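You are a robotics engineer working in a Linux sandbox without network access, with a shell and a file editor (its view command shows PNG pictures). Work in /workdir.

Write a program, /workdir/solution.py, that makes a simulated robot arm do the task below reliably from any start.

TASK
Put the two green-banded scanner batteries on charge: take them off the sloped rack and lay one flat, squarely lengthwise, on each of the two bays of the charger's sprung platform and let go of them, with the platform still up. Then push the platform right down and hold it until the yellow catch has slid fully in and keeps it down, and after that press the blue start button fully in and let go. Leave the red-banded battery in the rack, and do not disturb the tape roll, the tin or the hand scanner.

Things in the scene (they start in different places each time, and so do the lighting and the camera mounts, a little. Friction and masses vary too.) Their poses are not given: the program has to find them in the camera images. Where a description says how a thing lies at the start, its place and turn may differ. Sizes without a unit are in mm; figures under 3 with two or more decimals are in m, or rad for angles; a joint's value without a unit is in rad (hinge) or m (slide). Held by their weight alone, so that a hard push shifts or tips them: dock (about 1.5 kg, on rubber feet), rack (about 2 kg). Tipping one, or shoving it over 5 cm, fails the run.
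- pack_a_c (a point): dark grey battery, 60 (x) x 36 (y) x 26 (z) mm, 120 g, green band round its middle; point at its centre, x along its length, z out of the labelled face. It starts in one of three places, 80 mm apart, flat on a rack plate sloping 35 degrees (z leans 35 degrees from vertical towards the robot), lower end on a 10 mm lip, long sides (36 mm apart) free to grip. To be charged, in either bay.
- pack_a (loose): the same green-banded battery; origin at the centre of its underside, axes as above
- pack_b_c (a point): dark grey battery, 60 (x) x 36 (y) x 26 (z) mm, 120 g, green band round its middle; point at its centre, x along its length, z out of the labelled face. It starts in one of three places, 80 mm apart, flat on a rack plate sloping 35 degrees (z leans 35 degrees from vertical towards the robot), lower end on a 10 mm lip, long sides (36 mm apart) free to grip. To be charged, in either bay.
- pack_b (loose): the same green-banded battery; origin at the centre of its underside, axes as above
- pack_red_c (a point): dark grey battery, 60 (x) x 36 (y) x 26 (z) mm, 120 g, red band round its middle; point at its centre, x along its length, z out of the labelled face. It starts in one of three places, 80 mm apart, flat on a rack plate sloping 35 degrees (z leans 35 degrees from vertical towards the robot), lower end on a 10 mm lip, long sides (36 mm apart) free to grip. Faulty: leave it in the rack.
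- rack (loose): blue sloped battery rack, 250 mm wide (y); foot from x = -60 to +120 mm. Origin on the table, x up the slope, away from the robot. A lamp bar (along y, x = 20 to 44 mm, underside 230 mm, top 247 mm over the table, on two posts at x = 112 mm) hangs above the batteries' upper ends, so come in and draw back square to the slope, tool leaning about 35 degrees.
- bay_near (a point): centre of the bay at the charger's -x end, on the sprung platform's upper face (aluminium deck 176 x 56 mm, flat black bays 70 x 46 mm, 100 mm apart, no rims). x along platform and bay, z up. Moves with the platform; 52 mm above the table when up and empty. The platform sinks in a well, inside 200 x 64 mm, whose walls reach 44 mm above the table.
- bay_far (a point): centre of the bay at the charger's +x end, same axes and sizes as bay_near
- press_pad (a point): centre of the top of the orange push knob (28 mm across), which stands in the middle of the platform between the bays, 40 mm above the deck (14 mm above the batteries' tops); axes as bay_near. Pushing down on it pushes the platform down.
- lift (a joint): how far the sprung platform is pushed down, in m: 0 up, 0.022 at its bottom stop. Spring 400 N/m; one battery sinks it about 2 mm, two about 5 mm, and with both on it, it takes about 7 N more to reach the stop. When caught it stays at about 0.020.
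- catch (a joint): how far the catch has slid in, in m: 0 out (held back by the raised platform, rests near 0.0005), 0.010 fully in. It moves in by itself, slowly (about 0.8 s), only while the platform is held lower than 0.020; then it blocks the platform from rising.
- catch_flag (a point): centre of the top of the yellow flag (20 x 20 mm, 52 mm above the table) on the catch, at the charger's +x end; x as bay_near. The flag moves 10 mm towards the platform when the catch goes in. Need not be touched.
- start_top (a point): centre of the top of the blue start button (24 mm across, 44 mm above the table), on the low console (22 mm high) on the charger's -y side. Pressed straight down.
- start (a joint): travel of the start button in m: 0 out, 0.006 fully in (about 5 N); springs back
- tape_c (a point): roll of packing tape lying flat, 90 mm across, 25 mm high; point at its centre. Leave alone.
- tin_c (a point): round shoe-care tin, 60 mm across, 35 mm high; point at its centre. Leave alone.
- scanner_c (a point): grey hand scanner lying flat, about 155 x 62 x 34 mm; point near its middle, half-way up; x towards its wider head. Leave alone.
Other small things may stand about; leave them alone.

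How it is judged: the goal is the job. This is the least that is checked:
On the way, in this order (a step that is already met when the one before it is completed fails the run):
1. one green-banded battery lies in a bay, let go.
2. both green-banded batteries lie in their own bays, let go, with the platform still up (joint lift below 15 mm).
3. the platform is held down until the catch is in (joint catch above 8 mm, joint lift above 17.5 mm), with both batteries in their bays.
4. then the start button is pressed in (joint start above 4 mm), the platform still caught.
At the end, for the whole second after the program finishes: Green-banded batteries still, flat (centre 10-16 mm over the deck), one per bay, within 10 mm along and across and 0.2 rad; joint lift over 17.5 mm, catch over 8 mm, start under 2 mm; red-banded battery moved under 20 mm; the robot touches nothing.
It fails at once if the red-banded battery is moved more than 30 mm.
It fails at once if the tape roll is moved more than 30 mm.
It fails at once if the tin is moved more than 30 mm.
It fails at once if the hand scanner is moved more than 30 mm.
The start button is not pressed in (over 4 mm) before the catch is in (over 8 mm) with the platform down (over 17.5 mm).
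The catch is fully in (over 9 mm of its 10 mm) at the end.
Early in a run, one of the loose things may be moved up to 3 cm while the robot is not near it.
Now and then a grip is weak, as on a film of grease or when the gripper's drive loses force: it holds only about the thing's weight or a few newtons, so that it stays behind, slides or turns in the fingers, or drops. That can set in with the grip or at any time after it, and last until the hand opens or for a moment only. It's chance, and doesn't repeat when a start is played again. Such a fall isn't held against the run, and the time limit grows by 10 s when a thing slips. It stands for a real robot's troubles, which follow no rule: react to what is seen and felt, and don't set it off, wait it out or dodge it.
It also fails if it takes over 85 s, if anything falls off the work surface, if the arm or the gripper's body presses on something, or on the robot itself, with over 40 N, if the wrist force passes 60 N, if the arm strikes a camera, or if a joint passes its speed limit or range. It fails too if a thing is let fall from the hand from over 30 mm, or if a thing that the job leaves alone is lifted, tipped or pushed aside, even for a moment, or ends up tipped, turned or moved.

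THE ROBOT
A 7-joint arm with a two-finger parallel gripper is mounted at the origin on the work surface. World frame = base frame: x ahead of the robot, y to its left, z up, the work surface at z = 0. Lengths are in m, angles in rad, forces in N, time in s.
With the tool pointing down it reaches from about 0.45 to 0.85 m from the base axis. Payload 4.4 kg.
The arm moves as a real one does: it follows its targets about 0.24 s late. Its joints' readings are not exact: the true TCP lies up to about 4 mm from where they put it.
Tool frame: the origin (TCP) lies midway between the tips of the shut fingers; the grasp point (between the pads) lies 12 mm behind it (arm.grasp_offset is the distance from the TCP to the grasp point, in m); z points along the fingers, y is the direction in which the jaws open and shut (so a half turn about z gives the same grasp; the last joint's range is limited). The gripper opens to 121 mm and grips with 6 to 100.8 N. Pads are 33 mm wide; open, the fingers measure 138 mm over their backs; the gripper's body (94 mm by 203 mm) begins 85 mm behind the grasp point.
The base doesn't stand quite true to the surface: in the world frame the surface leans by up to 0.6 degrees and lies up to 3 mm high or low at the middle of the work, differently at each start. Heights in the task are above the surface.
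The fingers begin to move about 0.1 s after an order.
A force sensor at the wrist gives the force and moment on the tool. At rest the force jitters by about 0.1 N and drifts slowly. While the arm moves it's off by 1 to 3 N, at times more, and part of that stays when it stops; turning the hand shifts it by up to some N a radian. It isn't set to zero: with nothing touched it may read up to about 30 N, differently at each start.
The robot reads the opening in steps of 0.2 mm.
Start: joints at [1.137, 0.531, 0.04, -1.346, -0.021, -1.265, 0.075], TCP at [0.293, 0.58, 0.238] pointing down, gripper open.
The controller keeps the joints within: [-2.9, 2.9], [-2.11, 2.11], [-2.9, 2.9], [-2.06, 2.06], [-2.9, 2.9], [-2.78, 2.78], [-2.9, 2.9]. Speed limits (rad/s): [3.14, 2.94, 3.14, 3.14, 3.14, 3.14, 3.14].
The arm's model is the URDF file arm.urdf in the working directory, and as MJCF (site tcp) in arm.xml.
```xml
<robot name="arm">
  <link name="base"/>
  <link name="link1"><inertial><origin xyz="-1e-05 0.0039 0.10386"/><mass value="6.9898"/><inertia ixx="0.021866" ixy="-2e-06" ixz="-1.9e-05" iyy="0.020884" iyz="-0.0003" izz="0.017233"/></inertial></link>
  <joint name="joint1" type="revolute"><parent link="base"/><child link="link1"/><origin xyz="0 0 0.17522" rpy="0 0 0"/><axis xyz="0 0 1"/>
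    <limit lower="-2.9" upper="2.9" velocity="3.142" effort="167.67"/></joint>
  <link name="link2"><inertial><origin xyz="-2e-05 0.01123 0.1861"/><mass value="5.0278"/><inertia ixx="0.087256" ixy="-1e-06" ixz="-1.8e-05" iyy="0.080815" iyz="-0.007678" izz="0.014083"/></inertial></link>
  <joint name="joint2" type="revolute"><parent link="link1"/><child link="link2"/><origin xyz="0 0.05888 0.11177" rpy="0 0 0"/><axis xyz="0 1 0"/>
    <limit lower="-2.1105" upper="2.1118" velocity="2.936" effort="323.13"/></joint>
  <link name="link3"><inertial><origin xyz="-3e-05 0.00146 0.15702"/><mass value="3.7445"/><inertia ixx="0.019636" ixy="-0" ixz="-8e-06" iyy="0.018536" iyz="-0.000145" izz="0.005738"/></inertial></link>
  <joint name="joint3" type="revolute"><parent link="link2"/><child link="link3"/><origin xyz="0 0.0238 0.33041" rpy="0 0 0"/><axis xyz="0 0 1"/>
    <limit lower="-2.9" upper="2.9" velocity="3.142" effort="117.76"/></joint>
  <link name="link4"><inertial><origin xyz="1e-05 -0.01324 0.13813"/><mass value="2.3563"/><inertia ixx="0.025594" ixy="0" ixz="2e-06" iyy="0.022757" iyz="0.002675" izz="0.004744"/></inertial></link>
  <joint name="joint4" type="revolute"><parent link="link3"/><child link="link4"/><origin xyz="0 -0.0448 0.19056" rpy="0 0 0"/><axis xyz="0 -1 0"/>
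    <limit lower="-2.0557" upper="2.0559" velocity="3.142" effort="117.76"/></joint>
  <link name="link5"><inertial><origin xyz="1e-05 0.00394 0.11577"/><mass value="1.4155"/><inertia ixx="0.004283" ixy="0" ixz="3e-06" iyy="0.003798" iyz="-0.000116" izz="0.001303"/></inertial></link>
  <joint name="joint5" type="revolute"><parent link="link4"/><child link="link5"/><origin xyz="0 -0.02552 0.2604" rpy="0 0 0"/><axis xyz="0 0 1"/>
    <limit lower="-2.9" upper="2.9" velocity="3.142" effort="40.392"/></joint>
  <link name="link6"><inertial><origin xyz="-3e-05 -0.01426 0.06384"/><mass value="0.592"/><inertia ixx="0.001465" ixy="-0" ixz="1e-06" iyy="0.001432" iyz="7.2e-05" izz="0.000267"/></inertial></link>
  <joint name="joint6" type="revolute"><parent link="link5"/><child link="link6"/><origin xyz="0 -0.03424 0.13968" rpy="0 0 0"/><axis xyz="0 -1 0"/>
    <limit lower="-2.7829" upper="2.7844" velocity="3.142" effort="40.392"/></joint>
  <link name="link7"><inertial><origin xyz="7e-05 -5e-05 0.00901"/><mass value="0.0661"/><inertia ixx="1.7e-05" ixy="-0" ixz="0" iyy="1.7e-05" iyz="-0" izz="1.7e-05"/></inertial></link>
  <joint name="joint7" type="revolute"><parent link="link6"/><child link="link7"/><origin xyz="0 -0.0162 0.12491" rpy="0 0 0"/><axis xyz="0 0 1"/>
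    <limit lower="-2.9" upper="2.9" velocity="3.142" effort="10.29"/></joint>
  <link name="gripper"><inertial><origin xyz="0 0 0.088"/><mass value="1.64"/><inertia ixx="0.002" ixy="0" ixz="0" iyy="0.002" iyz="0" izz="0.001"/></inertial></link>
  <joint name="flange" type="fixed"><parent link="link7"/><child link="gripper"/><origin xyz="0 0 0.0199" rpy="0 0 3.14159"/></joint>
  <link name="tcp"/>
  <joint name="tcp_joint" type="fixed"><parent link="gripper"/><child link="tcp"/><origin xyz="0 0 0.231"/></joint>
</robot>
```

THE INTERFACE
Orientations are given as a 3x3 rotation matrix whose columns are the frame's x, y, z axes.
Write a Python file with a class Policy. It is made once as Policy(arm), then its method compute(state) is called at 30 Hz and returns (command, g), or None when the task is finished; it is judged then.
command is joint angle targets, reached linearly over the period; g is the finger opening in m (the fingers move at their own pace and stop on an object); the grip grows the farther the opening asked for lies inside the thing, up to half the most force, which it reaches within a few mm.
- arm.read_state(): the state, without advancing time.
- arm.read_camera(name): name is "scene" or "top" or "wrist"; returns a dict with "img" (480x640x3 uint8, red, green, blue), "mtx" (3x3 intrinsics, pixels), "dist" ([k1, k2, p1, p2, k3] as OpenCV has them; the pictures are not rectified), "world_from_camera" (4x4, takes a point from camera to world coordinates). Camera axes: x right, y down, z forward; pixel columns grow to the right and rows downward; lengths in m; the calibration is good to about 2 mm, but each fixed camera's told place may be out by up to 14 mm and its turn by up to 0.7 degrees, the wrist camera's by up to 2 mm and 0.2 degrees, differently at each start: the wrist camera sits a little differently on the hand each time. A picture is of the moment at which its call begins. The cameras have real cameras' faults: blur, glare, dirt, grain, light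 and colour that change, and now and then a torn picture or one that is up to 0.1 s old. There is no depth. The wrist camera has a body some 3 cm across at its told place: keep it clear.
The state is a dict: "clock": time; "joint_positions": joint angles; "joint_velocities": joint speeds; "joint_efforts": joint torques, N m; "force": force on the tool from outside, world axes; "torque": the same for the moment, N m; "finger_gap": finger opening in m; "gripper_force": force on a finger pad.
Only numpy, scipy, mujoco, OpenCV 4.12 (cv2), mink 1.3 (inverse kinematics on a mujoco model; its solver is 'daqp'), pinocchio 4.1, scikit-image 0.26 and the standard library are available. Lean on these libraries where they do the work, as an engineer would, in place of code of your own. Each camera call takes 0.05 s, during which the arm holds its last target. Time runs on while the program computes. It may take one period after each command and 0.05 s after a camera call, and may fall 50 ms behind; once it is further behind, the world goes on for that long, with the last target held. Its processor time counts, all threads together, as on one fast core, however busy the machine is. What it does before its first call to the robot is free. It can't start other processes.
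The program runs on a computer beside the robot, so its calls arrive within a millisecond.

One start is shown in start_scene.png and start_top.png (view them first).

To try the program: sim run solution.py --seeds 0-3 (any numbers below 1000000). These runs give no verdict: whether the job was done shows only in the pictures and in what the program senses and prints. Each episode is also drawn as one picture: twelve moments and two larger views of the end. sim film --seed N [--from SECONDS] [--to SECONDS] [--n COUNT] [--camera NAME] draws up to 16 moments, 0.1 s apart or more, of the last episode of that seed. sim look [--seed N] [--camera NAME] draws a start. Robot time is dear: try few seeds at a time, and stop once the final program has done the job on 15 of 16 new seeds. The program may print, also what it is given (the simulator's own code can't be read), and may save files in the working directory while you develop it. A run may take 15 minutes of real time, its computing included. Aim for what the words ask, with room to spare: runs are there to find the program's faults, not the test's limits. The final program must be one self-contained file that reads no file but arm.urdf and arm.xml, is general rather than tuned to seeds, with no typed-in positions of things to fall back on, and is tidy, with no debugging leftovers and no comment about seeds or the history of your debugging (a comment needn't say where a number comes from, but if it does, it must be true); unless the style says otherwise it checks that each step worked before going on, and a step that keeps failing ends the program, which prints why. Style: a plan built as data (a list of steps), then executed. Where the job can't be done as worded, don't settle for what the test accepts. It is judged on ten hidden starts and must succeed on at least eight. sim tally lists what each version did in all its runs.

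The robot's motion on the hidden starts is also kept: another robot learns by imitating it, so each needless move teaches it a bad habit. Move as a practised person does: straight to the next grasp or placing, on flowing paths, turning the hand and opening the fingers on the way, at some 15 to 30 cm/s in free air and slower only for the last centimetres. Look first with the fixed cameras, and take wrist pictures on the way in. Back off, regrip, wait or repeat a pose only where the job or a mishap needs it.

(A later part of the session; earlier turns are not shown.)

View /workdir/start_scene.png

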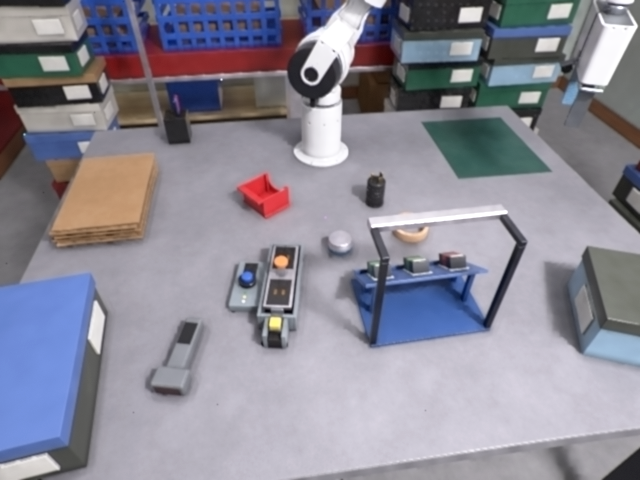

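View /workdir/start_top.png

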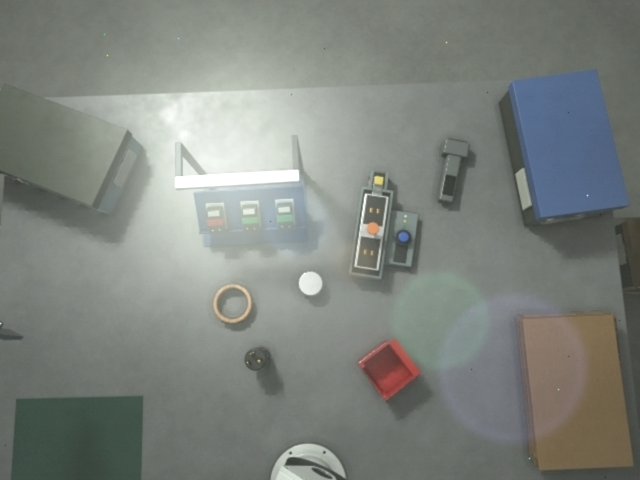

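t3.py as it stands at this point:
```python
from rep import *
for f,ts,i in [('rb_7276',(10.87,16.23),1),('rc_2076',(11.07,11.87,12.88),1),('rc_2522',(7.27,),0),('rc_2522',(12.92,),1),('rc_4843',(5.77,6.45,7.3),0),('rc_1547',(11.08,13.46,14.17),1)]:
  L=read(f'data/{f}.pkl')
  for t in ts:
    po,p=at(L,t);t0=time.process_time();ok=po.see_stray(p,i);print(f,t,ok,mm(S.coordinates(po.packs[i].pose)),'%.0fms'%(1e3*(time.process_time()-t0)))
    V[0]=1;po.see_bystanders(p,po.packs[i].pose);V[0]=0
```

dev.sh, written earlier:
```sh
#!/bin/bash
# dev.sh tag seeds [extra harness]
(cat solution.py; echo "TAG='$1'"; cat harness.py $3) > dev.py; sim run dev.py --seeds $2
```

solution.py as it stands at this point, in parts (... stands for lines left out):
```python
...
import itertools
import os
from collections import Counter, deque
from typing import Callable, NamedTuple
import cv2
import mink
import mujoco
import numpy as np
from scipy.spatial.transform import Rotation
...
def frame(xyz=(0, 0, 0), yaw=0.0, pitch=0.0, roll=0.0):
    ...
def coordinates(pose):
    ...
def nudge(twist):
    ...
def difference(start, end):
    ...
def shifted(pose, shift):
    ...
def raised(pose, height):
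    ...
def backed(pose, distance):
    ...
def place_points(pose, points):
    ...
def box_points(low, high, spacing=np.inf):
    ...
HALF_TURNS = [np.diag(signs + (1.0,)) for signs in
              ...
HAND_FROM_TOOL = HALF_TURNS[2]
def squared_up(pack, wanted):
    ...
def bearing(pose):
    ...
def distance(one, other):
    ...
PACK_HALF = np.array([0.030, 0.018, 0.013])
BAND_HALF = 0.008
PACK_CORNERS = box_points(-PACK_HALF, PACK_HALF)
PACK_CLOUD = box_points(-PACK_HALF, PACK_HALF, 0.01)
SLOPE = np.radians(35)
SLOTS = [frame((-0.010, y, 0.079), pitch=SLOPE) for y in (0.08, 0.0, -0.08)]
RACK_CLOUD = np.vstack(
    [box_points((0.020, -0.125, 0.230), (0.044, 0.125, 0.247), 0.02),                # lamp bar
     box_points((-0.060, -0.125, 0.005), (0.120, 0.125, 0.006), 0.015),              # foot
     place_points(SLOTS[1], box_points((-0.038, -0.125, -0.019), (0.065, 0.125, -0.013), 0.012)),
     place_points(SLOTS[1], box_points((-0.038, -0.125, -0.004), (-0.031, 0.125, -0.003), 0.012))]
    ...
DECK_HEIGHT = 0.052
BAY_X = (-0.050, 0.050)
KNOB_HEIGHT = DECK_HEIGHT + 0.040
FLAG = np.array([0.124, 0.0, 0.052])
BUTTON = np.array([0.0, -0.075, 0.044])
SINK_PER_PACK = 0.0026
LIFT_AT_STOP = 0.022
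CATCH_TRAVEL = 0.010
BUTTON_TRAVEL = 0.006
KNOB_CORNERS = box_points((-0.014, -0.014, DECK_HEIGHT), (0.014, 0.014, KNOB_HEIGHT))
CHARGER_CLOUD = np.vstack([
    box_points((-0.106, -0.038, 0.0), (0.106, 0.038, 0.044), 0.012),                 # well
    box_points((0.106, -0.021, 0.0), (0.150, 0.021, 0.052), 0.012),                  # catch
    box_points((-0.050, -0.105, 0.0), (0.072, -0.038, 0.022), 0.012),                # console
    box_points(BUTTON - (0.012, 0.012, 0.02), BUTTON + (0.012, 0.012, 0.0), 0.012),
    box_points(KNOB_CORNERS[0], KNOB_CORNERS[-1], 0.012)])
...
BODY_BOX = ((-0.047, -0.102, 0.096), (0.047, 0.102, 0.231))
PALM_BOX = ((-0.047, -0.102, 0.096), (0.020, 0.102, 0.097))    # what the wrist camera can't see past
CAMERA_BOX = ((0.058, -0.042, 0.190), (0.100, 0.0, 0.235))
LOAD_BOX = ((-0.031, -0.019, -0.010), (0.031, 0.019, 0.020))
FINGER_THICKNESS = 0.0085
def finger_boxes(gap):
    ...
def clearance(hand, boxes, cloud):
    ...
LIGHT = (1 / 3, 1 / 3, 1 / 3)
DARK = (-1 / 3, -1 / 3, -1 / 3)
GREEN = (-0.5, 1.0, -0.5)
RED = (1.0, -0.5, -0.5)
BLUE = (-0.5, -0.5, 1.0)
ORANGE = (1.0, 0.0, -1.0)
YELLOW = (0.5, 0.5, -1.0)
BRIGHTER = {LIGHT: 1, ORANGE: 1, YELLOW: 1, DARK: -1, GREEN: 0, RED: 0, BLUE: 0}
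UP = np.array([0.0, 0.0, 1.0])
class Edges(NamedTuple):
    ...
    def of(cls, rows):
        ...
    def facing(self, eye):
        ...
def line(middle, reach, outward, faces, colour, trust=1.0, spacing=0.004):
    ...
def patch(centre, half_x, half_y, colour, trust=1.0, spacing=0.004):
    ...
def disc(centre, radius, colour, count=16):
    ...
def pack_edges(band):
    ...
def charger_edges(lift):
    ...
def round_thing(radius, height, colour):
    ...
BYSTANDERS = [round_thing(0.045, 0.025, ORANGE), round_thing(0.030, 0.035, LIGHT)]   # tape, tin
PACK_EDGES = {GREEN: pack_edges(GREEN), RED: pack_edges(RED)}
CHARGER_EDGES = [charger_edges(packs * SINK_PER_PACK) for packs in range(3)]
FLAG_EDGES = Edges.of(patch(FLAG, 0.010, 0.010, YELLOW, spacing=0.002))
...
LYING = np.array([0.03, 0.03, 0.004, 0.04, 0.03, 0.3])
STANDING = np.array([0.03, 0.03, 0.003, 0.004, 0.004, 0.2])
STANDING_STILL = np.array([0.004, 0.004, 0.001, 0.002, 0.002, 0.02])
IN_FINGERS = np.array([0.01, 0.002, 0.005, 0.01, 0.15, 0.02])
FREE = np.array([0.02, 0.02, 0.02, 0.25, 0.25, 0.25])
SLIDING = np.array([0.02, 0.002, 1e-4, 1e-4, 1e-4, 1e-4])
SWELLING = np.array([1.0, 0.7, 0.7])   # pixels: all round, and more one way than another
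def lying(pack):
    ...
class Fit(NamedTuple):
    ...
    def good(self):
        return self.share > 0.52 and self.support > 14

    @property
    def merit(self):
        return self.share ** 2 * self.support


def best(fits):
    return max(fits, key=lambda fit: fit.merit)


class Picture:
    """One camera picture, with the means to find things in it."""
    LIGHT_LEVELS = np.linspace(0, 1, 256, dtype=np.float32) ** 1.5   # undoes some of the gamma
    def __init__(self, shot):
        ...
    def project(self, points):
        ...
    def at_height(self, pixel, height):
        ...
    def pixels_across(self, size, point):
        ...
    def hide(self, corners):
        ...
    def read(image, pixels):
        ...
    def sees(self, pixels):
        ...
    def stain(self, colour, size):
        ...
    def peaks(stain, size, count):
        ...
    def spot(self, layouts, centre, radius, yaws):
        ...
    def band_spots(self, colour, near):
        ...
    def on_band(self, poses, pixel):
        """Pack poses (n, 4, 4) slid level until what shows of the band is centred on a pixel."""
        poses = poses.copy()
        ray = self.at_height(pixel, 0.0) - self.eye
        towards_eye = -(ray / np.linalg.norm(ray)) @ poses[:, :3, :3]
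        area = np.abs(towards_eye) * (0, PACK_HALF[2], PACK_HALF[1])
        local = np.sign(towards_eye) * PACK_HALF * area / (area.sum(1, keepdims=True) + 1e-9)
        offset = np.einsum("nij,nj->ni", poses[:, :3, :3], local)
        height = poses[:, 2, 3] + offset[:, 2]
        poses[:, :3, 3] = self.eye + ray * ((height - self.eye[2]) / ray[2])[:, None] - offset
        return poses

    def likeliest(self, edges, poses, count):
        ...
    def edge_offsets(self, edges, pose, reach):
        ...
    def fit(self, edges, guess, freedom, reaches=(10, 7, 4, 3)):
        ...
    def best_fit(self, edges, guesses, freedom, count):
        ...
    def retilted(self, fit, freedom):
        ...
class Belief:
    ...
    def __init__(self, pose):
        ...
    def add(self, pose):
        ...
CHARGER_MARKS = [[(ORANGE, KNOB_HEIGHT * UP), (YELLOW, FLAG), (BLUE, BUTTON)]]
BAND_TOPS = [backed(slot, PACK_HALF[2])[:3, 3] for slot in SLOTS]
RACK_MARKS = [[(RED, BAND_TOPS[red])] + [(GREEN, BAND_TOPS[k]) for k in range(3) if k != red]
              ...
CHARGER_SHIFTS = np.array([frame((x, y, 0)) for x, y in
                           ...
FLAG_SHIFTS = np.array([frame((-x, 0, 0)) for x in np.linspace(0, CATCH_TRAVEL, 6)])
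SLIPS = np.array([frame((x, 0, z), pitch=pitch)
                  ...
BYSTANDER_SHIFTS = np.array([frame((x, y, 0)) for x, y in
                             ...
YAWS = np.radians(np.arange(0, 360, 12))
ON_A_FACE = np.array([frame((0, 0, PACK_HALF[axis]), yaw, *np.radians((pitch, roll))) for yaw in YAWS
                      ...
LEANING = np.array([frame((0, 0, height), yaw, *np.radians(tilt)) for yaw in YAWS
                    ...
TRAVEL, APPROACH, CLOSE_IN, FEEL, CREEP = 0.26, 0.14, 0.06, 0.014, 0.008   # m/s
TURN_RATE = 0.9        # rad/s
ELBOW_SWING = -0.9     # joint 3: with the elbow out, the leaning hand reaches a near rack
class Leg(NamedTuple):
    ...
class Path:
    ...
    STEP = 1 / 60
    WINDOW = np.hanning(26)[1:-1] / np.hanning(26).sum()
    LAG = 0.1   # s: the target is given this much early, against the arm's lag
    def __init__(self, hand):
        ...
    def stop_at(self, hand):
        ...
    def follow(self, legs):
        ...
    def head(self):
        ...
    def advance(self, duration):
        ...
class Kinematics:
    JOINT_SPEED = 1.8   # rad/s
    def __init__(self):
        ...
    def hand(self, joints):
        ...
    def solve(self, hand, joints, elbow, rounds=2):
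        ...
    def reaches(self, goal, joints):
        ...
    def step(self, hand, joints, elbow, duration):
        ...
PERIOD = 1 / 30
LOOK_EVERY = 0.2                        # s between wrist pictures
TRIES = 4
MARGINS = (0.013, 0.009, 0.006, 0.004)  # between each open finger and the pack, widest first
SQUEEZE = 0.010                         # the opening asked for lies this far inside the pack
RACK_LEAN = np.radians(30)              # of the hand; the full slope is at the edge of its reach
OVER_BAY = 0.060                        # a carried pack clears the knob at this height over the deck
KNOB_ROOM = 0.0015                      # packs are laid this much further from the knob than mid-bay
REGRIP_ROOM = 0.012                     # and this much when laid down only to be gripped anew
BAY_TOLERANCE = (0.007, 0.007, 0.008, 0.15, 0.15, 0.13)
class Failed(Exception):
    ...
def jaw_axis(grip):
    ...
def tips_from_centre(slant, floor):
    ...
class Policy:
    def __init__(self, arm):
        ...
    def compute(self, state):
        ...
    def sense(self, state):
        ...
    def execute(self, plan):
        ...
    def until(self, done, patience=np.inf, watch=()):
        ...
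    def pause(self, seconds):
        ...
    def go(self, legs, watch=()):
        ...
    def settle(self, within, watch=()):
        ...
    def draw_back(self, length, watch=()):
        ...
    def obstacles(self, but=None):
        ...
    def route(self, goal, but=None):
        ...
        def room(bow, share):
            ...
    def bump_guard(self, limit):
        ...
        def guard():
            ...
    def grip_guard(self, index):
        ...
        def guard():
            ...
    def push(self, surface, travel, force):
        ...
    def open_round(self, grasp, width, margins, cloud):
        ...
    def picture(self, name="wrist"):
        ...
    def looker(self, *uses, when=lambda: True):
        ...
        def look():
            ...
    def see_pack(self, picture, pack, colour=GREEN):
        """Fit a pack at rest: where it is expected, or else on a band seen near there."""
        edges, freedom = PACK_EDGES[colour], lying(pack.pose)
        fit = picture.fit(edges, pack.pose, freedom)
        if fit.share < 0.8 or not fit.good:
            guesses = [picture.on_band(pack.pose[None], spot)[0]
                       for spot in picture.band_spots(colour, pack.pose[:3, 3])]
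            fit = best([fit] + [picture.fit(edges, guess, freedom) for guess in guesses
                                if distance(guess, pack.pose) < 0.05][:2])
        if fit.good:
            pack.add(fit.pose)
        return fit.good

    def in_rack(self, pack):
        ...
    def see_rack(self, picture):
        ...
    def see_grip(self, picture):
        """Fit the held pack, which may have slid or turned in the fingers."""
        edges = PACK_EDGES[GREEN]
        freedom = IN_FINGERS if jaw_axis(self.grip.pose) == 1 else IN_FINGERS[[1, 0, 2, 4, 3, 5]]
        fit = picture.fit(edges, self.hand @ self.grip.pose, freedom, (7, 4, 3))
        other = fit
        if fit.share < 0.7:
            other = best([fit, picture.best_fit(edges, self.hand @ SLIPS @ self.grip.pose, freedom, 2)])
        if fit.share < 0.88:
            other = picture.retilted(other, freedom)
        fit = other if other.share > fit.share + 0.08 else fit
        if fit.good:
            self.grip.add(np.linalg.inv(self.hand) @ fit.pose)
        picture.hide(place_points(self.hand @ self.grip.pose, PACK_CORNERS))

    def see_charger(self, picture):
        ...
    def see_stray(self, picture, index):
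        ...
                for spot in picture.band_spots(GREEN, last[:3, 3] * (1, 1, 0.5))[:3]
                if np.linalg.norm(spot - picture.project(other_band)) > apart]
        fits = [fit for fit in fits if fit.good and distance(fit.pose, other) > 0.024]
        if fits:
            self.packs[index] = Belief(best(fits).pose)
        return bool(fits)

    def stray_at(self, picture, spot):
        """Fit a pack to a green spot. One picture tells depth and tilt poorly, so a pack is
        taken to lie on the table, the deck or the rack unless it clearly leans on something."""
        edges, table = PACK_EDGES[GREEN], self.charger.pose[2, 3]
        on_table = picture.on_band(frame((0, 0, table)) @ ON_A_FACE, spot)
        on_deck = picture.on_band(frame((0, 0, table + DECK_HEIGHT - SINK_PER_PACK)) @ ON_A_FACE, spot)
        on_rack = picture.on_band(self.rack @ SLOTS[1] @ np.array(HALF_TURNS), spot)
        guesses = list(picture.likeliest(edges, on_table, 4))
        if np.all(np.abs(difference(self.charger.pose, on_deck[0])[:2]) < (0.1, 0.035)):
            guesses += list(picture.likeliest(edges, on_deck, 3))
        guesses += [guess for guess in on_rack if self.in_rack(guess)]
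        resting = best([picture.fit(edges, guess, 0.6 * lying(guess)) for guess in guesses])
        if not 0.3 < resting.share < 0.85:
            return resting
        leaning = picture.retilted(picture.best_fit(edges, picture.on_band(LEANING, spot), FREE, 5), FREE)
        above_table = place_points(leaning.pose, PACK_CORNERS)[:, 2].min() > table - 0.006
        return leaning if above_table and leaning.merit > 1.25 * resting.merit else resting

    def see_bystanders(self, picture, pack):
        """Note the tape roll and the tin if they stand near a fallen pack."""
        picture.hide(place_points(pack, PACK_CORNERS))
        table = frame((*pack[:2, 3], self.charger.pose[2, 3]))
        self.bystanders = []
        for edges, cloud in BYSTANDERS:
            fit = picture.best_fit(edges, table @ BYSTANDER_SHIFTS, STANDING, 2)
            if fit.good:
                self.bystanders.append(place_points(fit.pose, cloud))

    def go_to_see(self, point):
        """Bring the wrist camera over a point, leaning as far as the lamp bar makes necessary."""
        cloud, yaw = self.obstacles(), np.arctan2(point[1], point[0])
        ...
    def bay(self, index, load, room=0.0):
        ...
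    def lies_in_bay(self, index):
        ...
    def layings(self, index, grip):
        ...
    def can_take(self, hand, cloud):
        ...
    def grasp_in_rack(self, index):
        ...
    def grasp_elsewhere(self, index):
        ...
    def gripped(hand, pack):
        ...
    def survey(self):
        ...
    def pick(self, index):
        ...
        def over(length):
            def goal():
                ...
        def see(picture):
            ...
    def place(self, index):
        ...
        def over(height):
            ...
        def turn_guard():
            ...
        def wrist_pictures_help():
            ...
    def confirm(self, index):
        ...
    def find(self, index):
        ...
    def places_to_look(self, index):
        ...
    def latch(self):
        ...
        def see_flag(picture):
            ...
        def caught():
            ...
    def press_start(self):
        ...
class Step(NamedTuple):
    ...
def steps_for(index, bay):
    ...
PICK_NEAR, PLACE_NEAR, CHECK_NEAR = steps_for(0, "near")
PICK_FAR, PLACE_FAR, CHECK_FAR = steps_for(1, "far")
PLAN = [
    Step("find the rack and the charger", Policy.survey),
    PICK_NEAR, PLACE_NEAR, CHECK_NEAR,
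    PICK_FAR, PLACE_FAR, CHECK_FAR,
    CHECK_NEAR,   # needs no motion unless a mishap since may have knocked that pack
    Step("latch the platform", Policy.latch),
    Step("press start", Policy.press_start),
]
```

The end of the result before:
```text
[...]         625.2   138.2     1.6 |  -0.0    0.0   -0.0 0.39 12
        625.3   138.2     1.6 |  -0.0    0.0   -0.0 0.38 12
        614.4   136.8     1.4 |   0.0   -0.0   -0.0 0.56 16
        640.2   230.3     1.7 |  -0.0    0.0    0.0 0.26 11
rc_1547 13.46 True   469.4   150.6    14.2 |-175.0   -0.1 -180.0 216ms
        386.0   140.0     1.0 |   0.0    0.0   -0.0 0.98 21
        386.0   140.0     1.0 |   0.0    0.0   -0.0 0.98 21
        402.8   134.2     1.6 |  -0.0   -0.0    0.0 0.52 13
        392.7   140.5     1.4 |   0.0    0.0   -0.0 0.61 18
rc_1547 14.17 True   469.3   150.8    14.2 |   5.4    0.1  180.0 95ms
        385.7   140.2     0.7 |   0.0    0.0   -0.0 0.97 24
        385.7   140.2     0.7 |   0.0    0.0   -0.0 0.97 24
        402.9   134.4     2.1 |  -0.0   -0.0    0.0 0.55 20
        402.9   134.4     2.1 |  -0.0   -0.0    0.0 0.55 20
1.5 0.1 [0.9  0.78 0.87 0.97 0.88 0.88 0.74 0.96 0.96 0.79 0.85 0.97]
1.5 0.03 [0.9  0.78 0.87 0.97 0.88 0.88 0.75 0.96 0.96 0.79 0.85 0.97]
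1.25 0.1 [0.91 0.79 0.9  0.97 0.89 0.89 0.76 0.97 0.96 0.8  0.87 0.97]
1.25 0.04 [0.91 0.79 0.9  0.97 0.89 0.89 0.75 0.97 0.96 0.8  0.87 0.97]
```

```bash
cd /workdir; python - <<'E'
s=open('solution.py').read()
def rep(a,b):
    global s
    assert s.count(a)==1,(s.count(a),a); s=s.replace(a,b)
def between(a,b,new):
    global s
    i=s.index(a); j=s.index(b,i); s=s[:i]+new+s[j:]
between("    def stray_at(","    def see_bystanders(",'''    def stray_at(self, picture, spot):
        """Fit a pack to a green spot. One picture tells depth and tilt poorly, so a pack is
        taken to lie flat on something known unless it clearly leans."""
        resting = self.resting_at(picture, spot)
        if not 0.25 < resting.share < 0.85:
            return resting
        leaning = picture.best_fit(PACK_EDGES[GREEN], picture.on_band(LEANING, spot), FREE, 5)
        leaning = picture.retilted(leaning, FREE)
        band = leaning.pose[:3, 3] + band_middle(leaning.pose[None], leaning.pose[:3, 3] - picture.eye)[0]
        resting = best([resting, self.resting_at(picture, picture.project(band))])
        lowest = place_points(leaning.pose, PACK_CORNERS)[:, 2].min() - self.charger.pose[2, 3]
        return leaning if lowest > -0.006 and leaning.merit > 1.25 * resting.merit else resting

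    def resting_at(self, picture, spot):
        """The best fit to a green spot of a pack lying on the table, the deck or the rack."""
        edges, table = PACK_EDGES[GREEN], self.charger.pose[2, 3]
        on_table = picture.on_band(frame((0, 0, table)) @ ON_A_FACE, spot)
        on_deck = picture.on_band(frame((0, 0, table + DECK_HEIGHT - SINK_PER_PACK)) @ ON_A_FACE, spot)
        on_rack = picture.on_band(self.rack @ SLOTS[1] @ np.array(HALF_TURNS), spot)
        guesses = list(picture.likeliest(edges, on_table, 4))
        if np.all(np.abs(difference(self.charger.pose, on_deck[0])[:2]) < (0.1, 0.035)):
            guesses += list(picture.likeliest(edges, on_deck, 3))
        guesses += [guess for guess in on_rack if self.in_rack(guess)]
        return best([picture.fit(edges, guess, 0.6 * lying(guess)) for guess in guesses])

''')
rep('''        towards_eye = -(ray / np.linalg.norm(ray)) @ poses[:, :3, :3]
        area = np.abs(towards_eye) * (0, PACK_HALF[2], PACK_HALF[1])
        local = np.sign(towards_eye) * PACK_HALF * area / (area.sum(1, keepdims=True) + 1e-9)
        offset = np.einsum("nij,nj->ni", poses[:, :3, :3], local)
''','''        offset = band_middle(poses, ray)
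''')
rep('''def best(fits):''','''def band_middle(poses, ray):
    """For pack poses (n, 4, 4): from the centre to the middle of the band as seen along a ray."""
    towards_eye = -ray @ poses[:, :3, :3]
    area = np.abs(towards_eye) * (0, PACK_HALF[2], PACK_HALF[1])
    local = np.sign(towards_eye) * PACK_HALF * area / (area.sum(1, keepdims=True) + 1e-9)
    return np.einsum("nij,nj->ni", poses[:, :3, :3], local)


def best(fits):''')
rep('''            if fit.good:
                self.bystanders''','''            if fit.good and fit.share > 0.7:
                self.bystanders''')
open('solution.py','w').write(s)
E
sed -i 's/^    V\[0\]=1;po.see_by.*//' t3.py; cat >> t3.py <<'E'
V[0]=1
po,p=at(L,13.46);po.see_bystanders(p,S.frame((.47,.05,.013)))
po,p=at(read('data/rc_2522.pkl'),12.92);po.see_bystanders(p,S.frame((.55,-.03,.013)))
E
OMP_NUM_THREADS=1 python t3.py; ./dev.sh d 10-13 drop.py;  ./dev.sh d 16-19 drop.py
```

```text
rb_7276 10.87 True   691.8    88.2    80.0 |  12.2   34.9   -1.4 123ms
rb_7276 16.23 True   635.5  -232.5    63.5 | -12.6    0.1   -0.1 544ms
rc_2076 11.07 True   596.0  -109.7    12.6 | -39.8   -0.0    0.0 394ms
rc_2076 11.87 True   595.7  -110.0    12.1 | -39.4    0.2    0.1 140ms
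rc_2076 12.88 True   595.8  -111.8    12.3 | -38.9    0.0    0.1 75ms
rc_2522 7.27 True   414.1   -98.5    62.9 |  -8.9    0.1   -0.1 879ms
rc_2522 12.92 True   550.6   -53.1    14.5 |  -3.2   -0.0   -0.2 952ms
rc_4843 5.77 False   510.0   271.3   120.9 |   7.6   32.3   -0.9 441ms
rc_4843 6.45 True   413.2   298.0    13.0 |  -2.6    0.0   -0.1 535ms
rc_4843 7.3 True   412.6   301.7    11.8 |  -7.3    0.3   -0.1 148ms
rc_1547 11.08 False   585.6   137.4   133.5 |  -1.4   27.9   -0.3 901ms
rc_1547 13.46 True   469.4   150.6    14.2 |-175.0   -0.1 -180.0 105ms
rc_1547 14.17 True   469.3   150.8    14.2 |   5.4    0.1  180.0 47ms
        386.0   140.0     1.0 |   0.0    0.0   -0.0 0.98 21
        386.0   140.0     1.0 |   0.0    0.0   -0.0 0.98 21
        458.6    35.1     1.4 |   0.0   -0.0   -0.0 0.51 16
        457.5    35.4     1.3 |   0.0    0.0   -0.0 0.51 16
        661.1    31.3     0.9 |  -0.0   -0.0    0.0 0.57 7
        652.1    50.8     0.7 |   0.0    0.0    0.0 0.47 5
        475.0    27.4     0.5 |   0.0    0.0   -0.0 0.57 17
        482.7    19.0     0.3 |   0.0   -0.0   -0.0 0.61 20
seed 10: stopped at 23.48 s: the program stopped with an error, or used up its computing time (23.48 s, 0.22 s of it while the program computed)
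  peaks (forces smoothed over 0.04 s; joint_speed as a share of its limit): {'wrist_N': 7.77, 'joint_speed': 0.46}
  printed:
    Traceback (most recent call last):
      File "/workdir/dev.py", line 1283, in compute
        r=super().compute(state)
      File "/workdir/dev.py", line 1271, in compute
        pickle.dump(dict(st=state,cmd=r,cur=s.cur,hand=coordinates(s.kinematics.hand(np.array(state['joint_positions']))),lead=s.path.lead,dt=dt,pics=s.pics,grip=s.grip.pose if s.grip else None,
        ~~~~~~~~~~~^^^^^^^^^^^^^^^^^^^^^^^^^^^^^^^^^^^^^^^^^^^^^^^^^^^^^^^^^^^^^^^^^^^^^^^^^^^^^^^^^^^^^^^^^^^^^^^^^^^^^^^^^^^^^^^^^^^^^^^^^^^^^^^^^^^^^^^^^^^^^^^^^^^^^^^^^^^^^^^^^^^^^^^^^^^^^^^
    OSError: [Errno 27] File too large
    drop (1, 0.3812511795657041)
    data/rd_2076.pkl
    10.5 s: 'lay the pack in the far bay' failed: the pack slipped out of the fingers
    18.1 s: 'check the far bay' failed: the pack does not lie square in its bay
seed 11: ran (26.77 s, 0.39 s of it while the program computed)
  peaks (forces smoothed over 0.04 s; joint_speed as a share of its limit): {'wrist_N': 18.54, 'joint_speed': 0.43}
  printed:
    drop (0, -0.04060334167569807)
    data/rd_4843.pkl
    3.7 s: 'lay the pack in the near bay' failed: the pack slipped out of the fingers
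    Done after 25.5 s.
    0.0:survey() 0.0:pick(0,) 3.23:place(0,) 3.77:find(0,) 6.79:pick(0,) 9.99:place(0,) 13.53:confirm(0,) 13.53:pick(1,) 16.98:place(1,) 20.27:confirm(1,) 20.27:confirm(0,) 20.27:latch() 22.94:press_start()
seed 12: ran (24.15 s, 0.05 s of it while the program computed)
  peaks (forces smoothed over 0.04 s; joint_speed as a share of its limit): {'wrist_N': 27.22, 'joint_speed': 0.34}
  printed:
    drop (1, 0.545670902896002)
    data/rd_2522.pkl
    10.7 s: 'lay the pack in the far bay' failed: the pack slipped out of the fingers
    Done after 22.9 s.
    0.0:survey() 0.0:pick(0,) 3.83:place(0,) 6.7:confirm(0,) 6.7:pick(1,) 9.58:place(1,) 10.75:find(1,) 11.28:pick(1,) 14.13:place(1,) 16.5:confirm(1,) 16.5:confirm(0,) 17.72:latch() 20.48:press_start()
seed 13: ran (26.83 s, 0.27 s of it while the program computed)
  peaks (forces smoothed over 0.04 s; joint_speed as a share of its limit): {'wrist_N': 20.51, 'joint_speed': 0.29}
  printed:
    drop (1, 0.05134229035566168)
    data/rd_1547.pkl
    10.5 s: 'lay the pack in the far bay' failed: the pack slipped out of the fingers
    Done after 25.5 s.
    0.0:survey() 0.0:pick(0,) 3.48:place(0,) 6.73:confirm(0,) 6.73:pick(1,) 9.92:place(1,) 10.55:find(1,) 13.26:pick(1,) 15.65:place(1,) 18.68:confirm(1,) 18.68:confirm(0,) 19.87:latch() 22.87:press_start()
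seed 10 drawn, picture: /workdir/pics/film_30_10.png
seed 11 drawn, picture: /workdir/pics/film_30_11.png
seed 12 drawn, picture: /workdir/pics/film_30_12.png
seed 13 drawn, picture: /workdir/pics/film_30_13.png
4 run
seed 16: ran (23.7 s, 0.1 s of it while the program computed)
  peaks (forces smoothed over 0.04 s; joint_speed as a share of its limit): {'wrist_N': 18.29, 'joint_speed': 0.36}
  printed:
    drop (0, 0.9506483256650974)
    data/rd_3547.pkl
    5.4 s: 'lay the pack in the near bay' failed: the pack slipped out of the fingers
    Done after 22.4 s.
    0.0:survey() 0.0:pick(0,) 3.87:place(0,) 5.42:find(0,) 5.95:pick(0,) 8.75:place(0,) 11.03:confirm(0,) 11.03:pick(1,) 14.18:place(1,) 17.08:confirm(1,) 17.08:confirm(0,) 17.08:latch() 19.73:press_start()
seed 17: ran (27.33 s, 0.17 s of it while the program computed)
  peaks (forces smoothed over 0.04 s; joint_speed as a share of its limit): {'wrist_N': 17.17, 'joint_speed': 0.37}
  printed:
    drop (0, 0.4179336164555606)
    data/rd_8123.pkl
    4.8 s: 'lay the pack in the near bay' failed: the pack has turned in the fingers
    4.9 s: 'lay the pack in the near bay' failed: the pack slipped out of the fingers
    8.2 s: 'lay the pack in the near bay' failed: the pack slipped out of the fingers
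    Done after 26.0 s.
    0.0:survey() 0.0:pick(0,) 3.93:place(0,) 4.82:find(0,) 4.82:pick(0,) 4.82:place(0,) 4.92:find(0,) 5.45:pick(0,) 8.08:place(0,) 8.2:find(0,) 10.18:pick(0,) 12.78:place(0,) 15.25:confirm(0,) 15.25:pick(1,) 18.2:place(1,) 20.83:confirm(1,) 20.83:confirm(0,) 20.83:latch() 23.47:press_start()
seed 18: stopped at 7.77 s: the force at the wrist passed 60 N (7.77 s, 0.38 s of it while the program computed)
  peaks (forces smoothed over 0.04 s; joint_speed as a share of its limit): {'wrist_N': 62.53, 'joint_speed': 0.35}
  printed:
    drop (0, 1.4631830086249762)
    data/rd_3455.pkl
    5.5 s: 'lay the pack in the near bay' failed: the pack slipped out of the fingers
    7.7 s: 'pick the pack for the near bay' failed: the hand met something
seed 19: ran (23.49 s, 0.17 s of it while the program computed)
  peaks (forces smoothed over 0.04 s; joint_speed as a share of its limit): {'wrist_N': 19.93, 'joint_speed': 0.44}
  printed:
    drop (0, 0.38728026995083886)
    data/rd_2619.pkl
    4.3 s: 'lay the pack in the near bay' failed: the pack slipped out of the fingers
    Done after 22.2 s.
    0.0:survey() 0.0:pick(0,) 3.33:place(0,) 4.3:find(0,) 5.78:pick(0,) 8.29:place(0,) 11.19:confirm(0,) 11.19:pick(1,) 14.38:place(1,) 17.31:confirm(1,) 17.31:confirm(0,) 17.31:latch() 19.69:press_start()
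seed 16 drawn, picture: /workdir/pics/film_34_16.png
seed 17 drawn, picture: /workdir/pics/film_34_17.png
seed 18 drawn, picture: /workdir/pics/film_34_18.png
seed 19 drawn, picture: /workdir/pics/film_34_19.png
4 run
```

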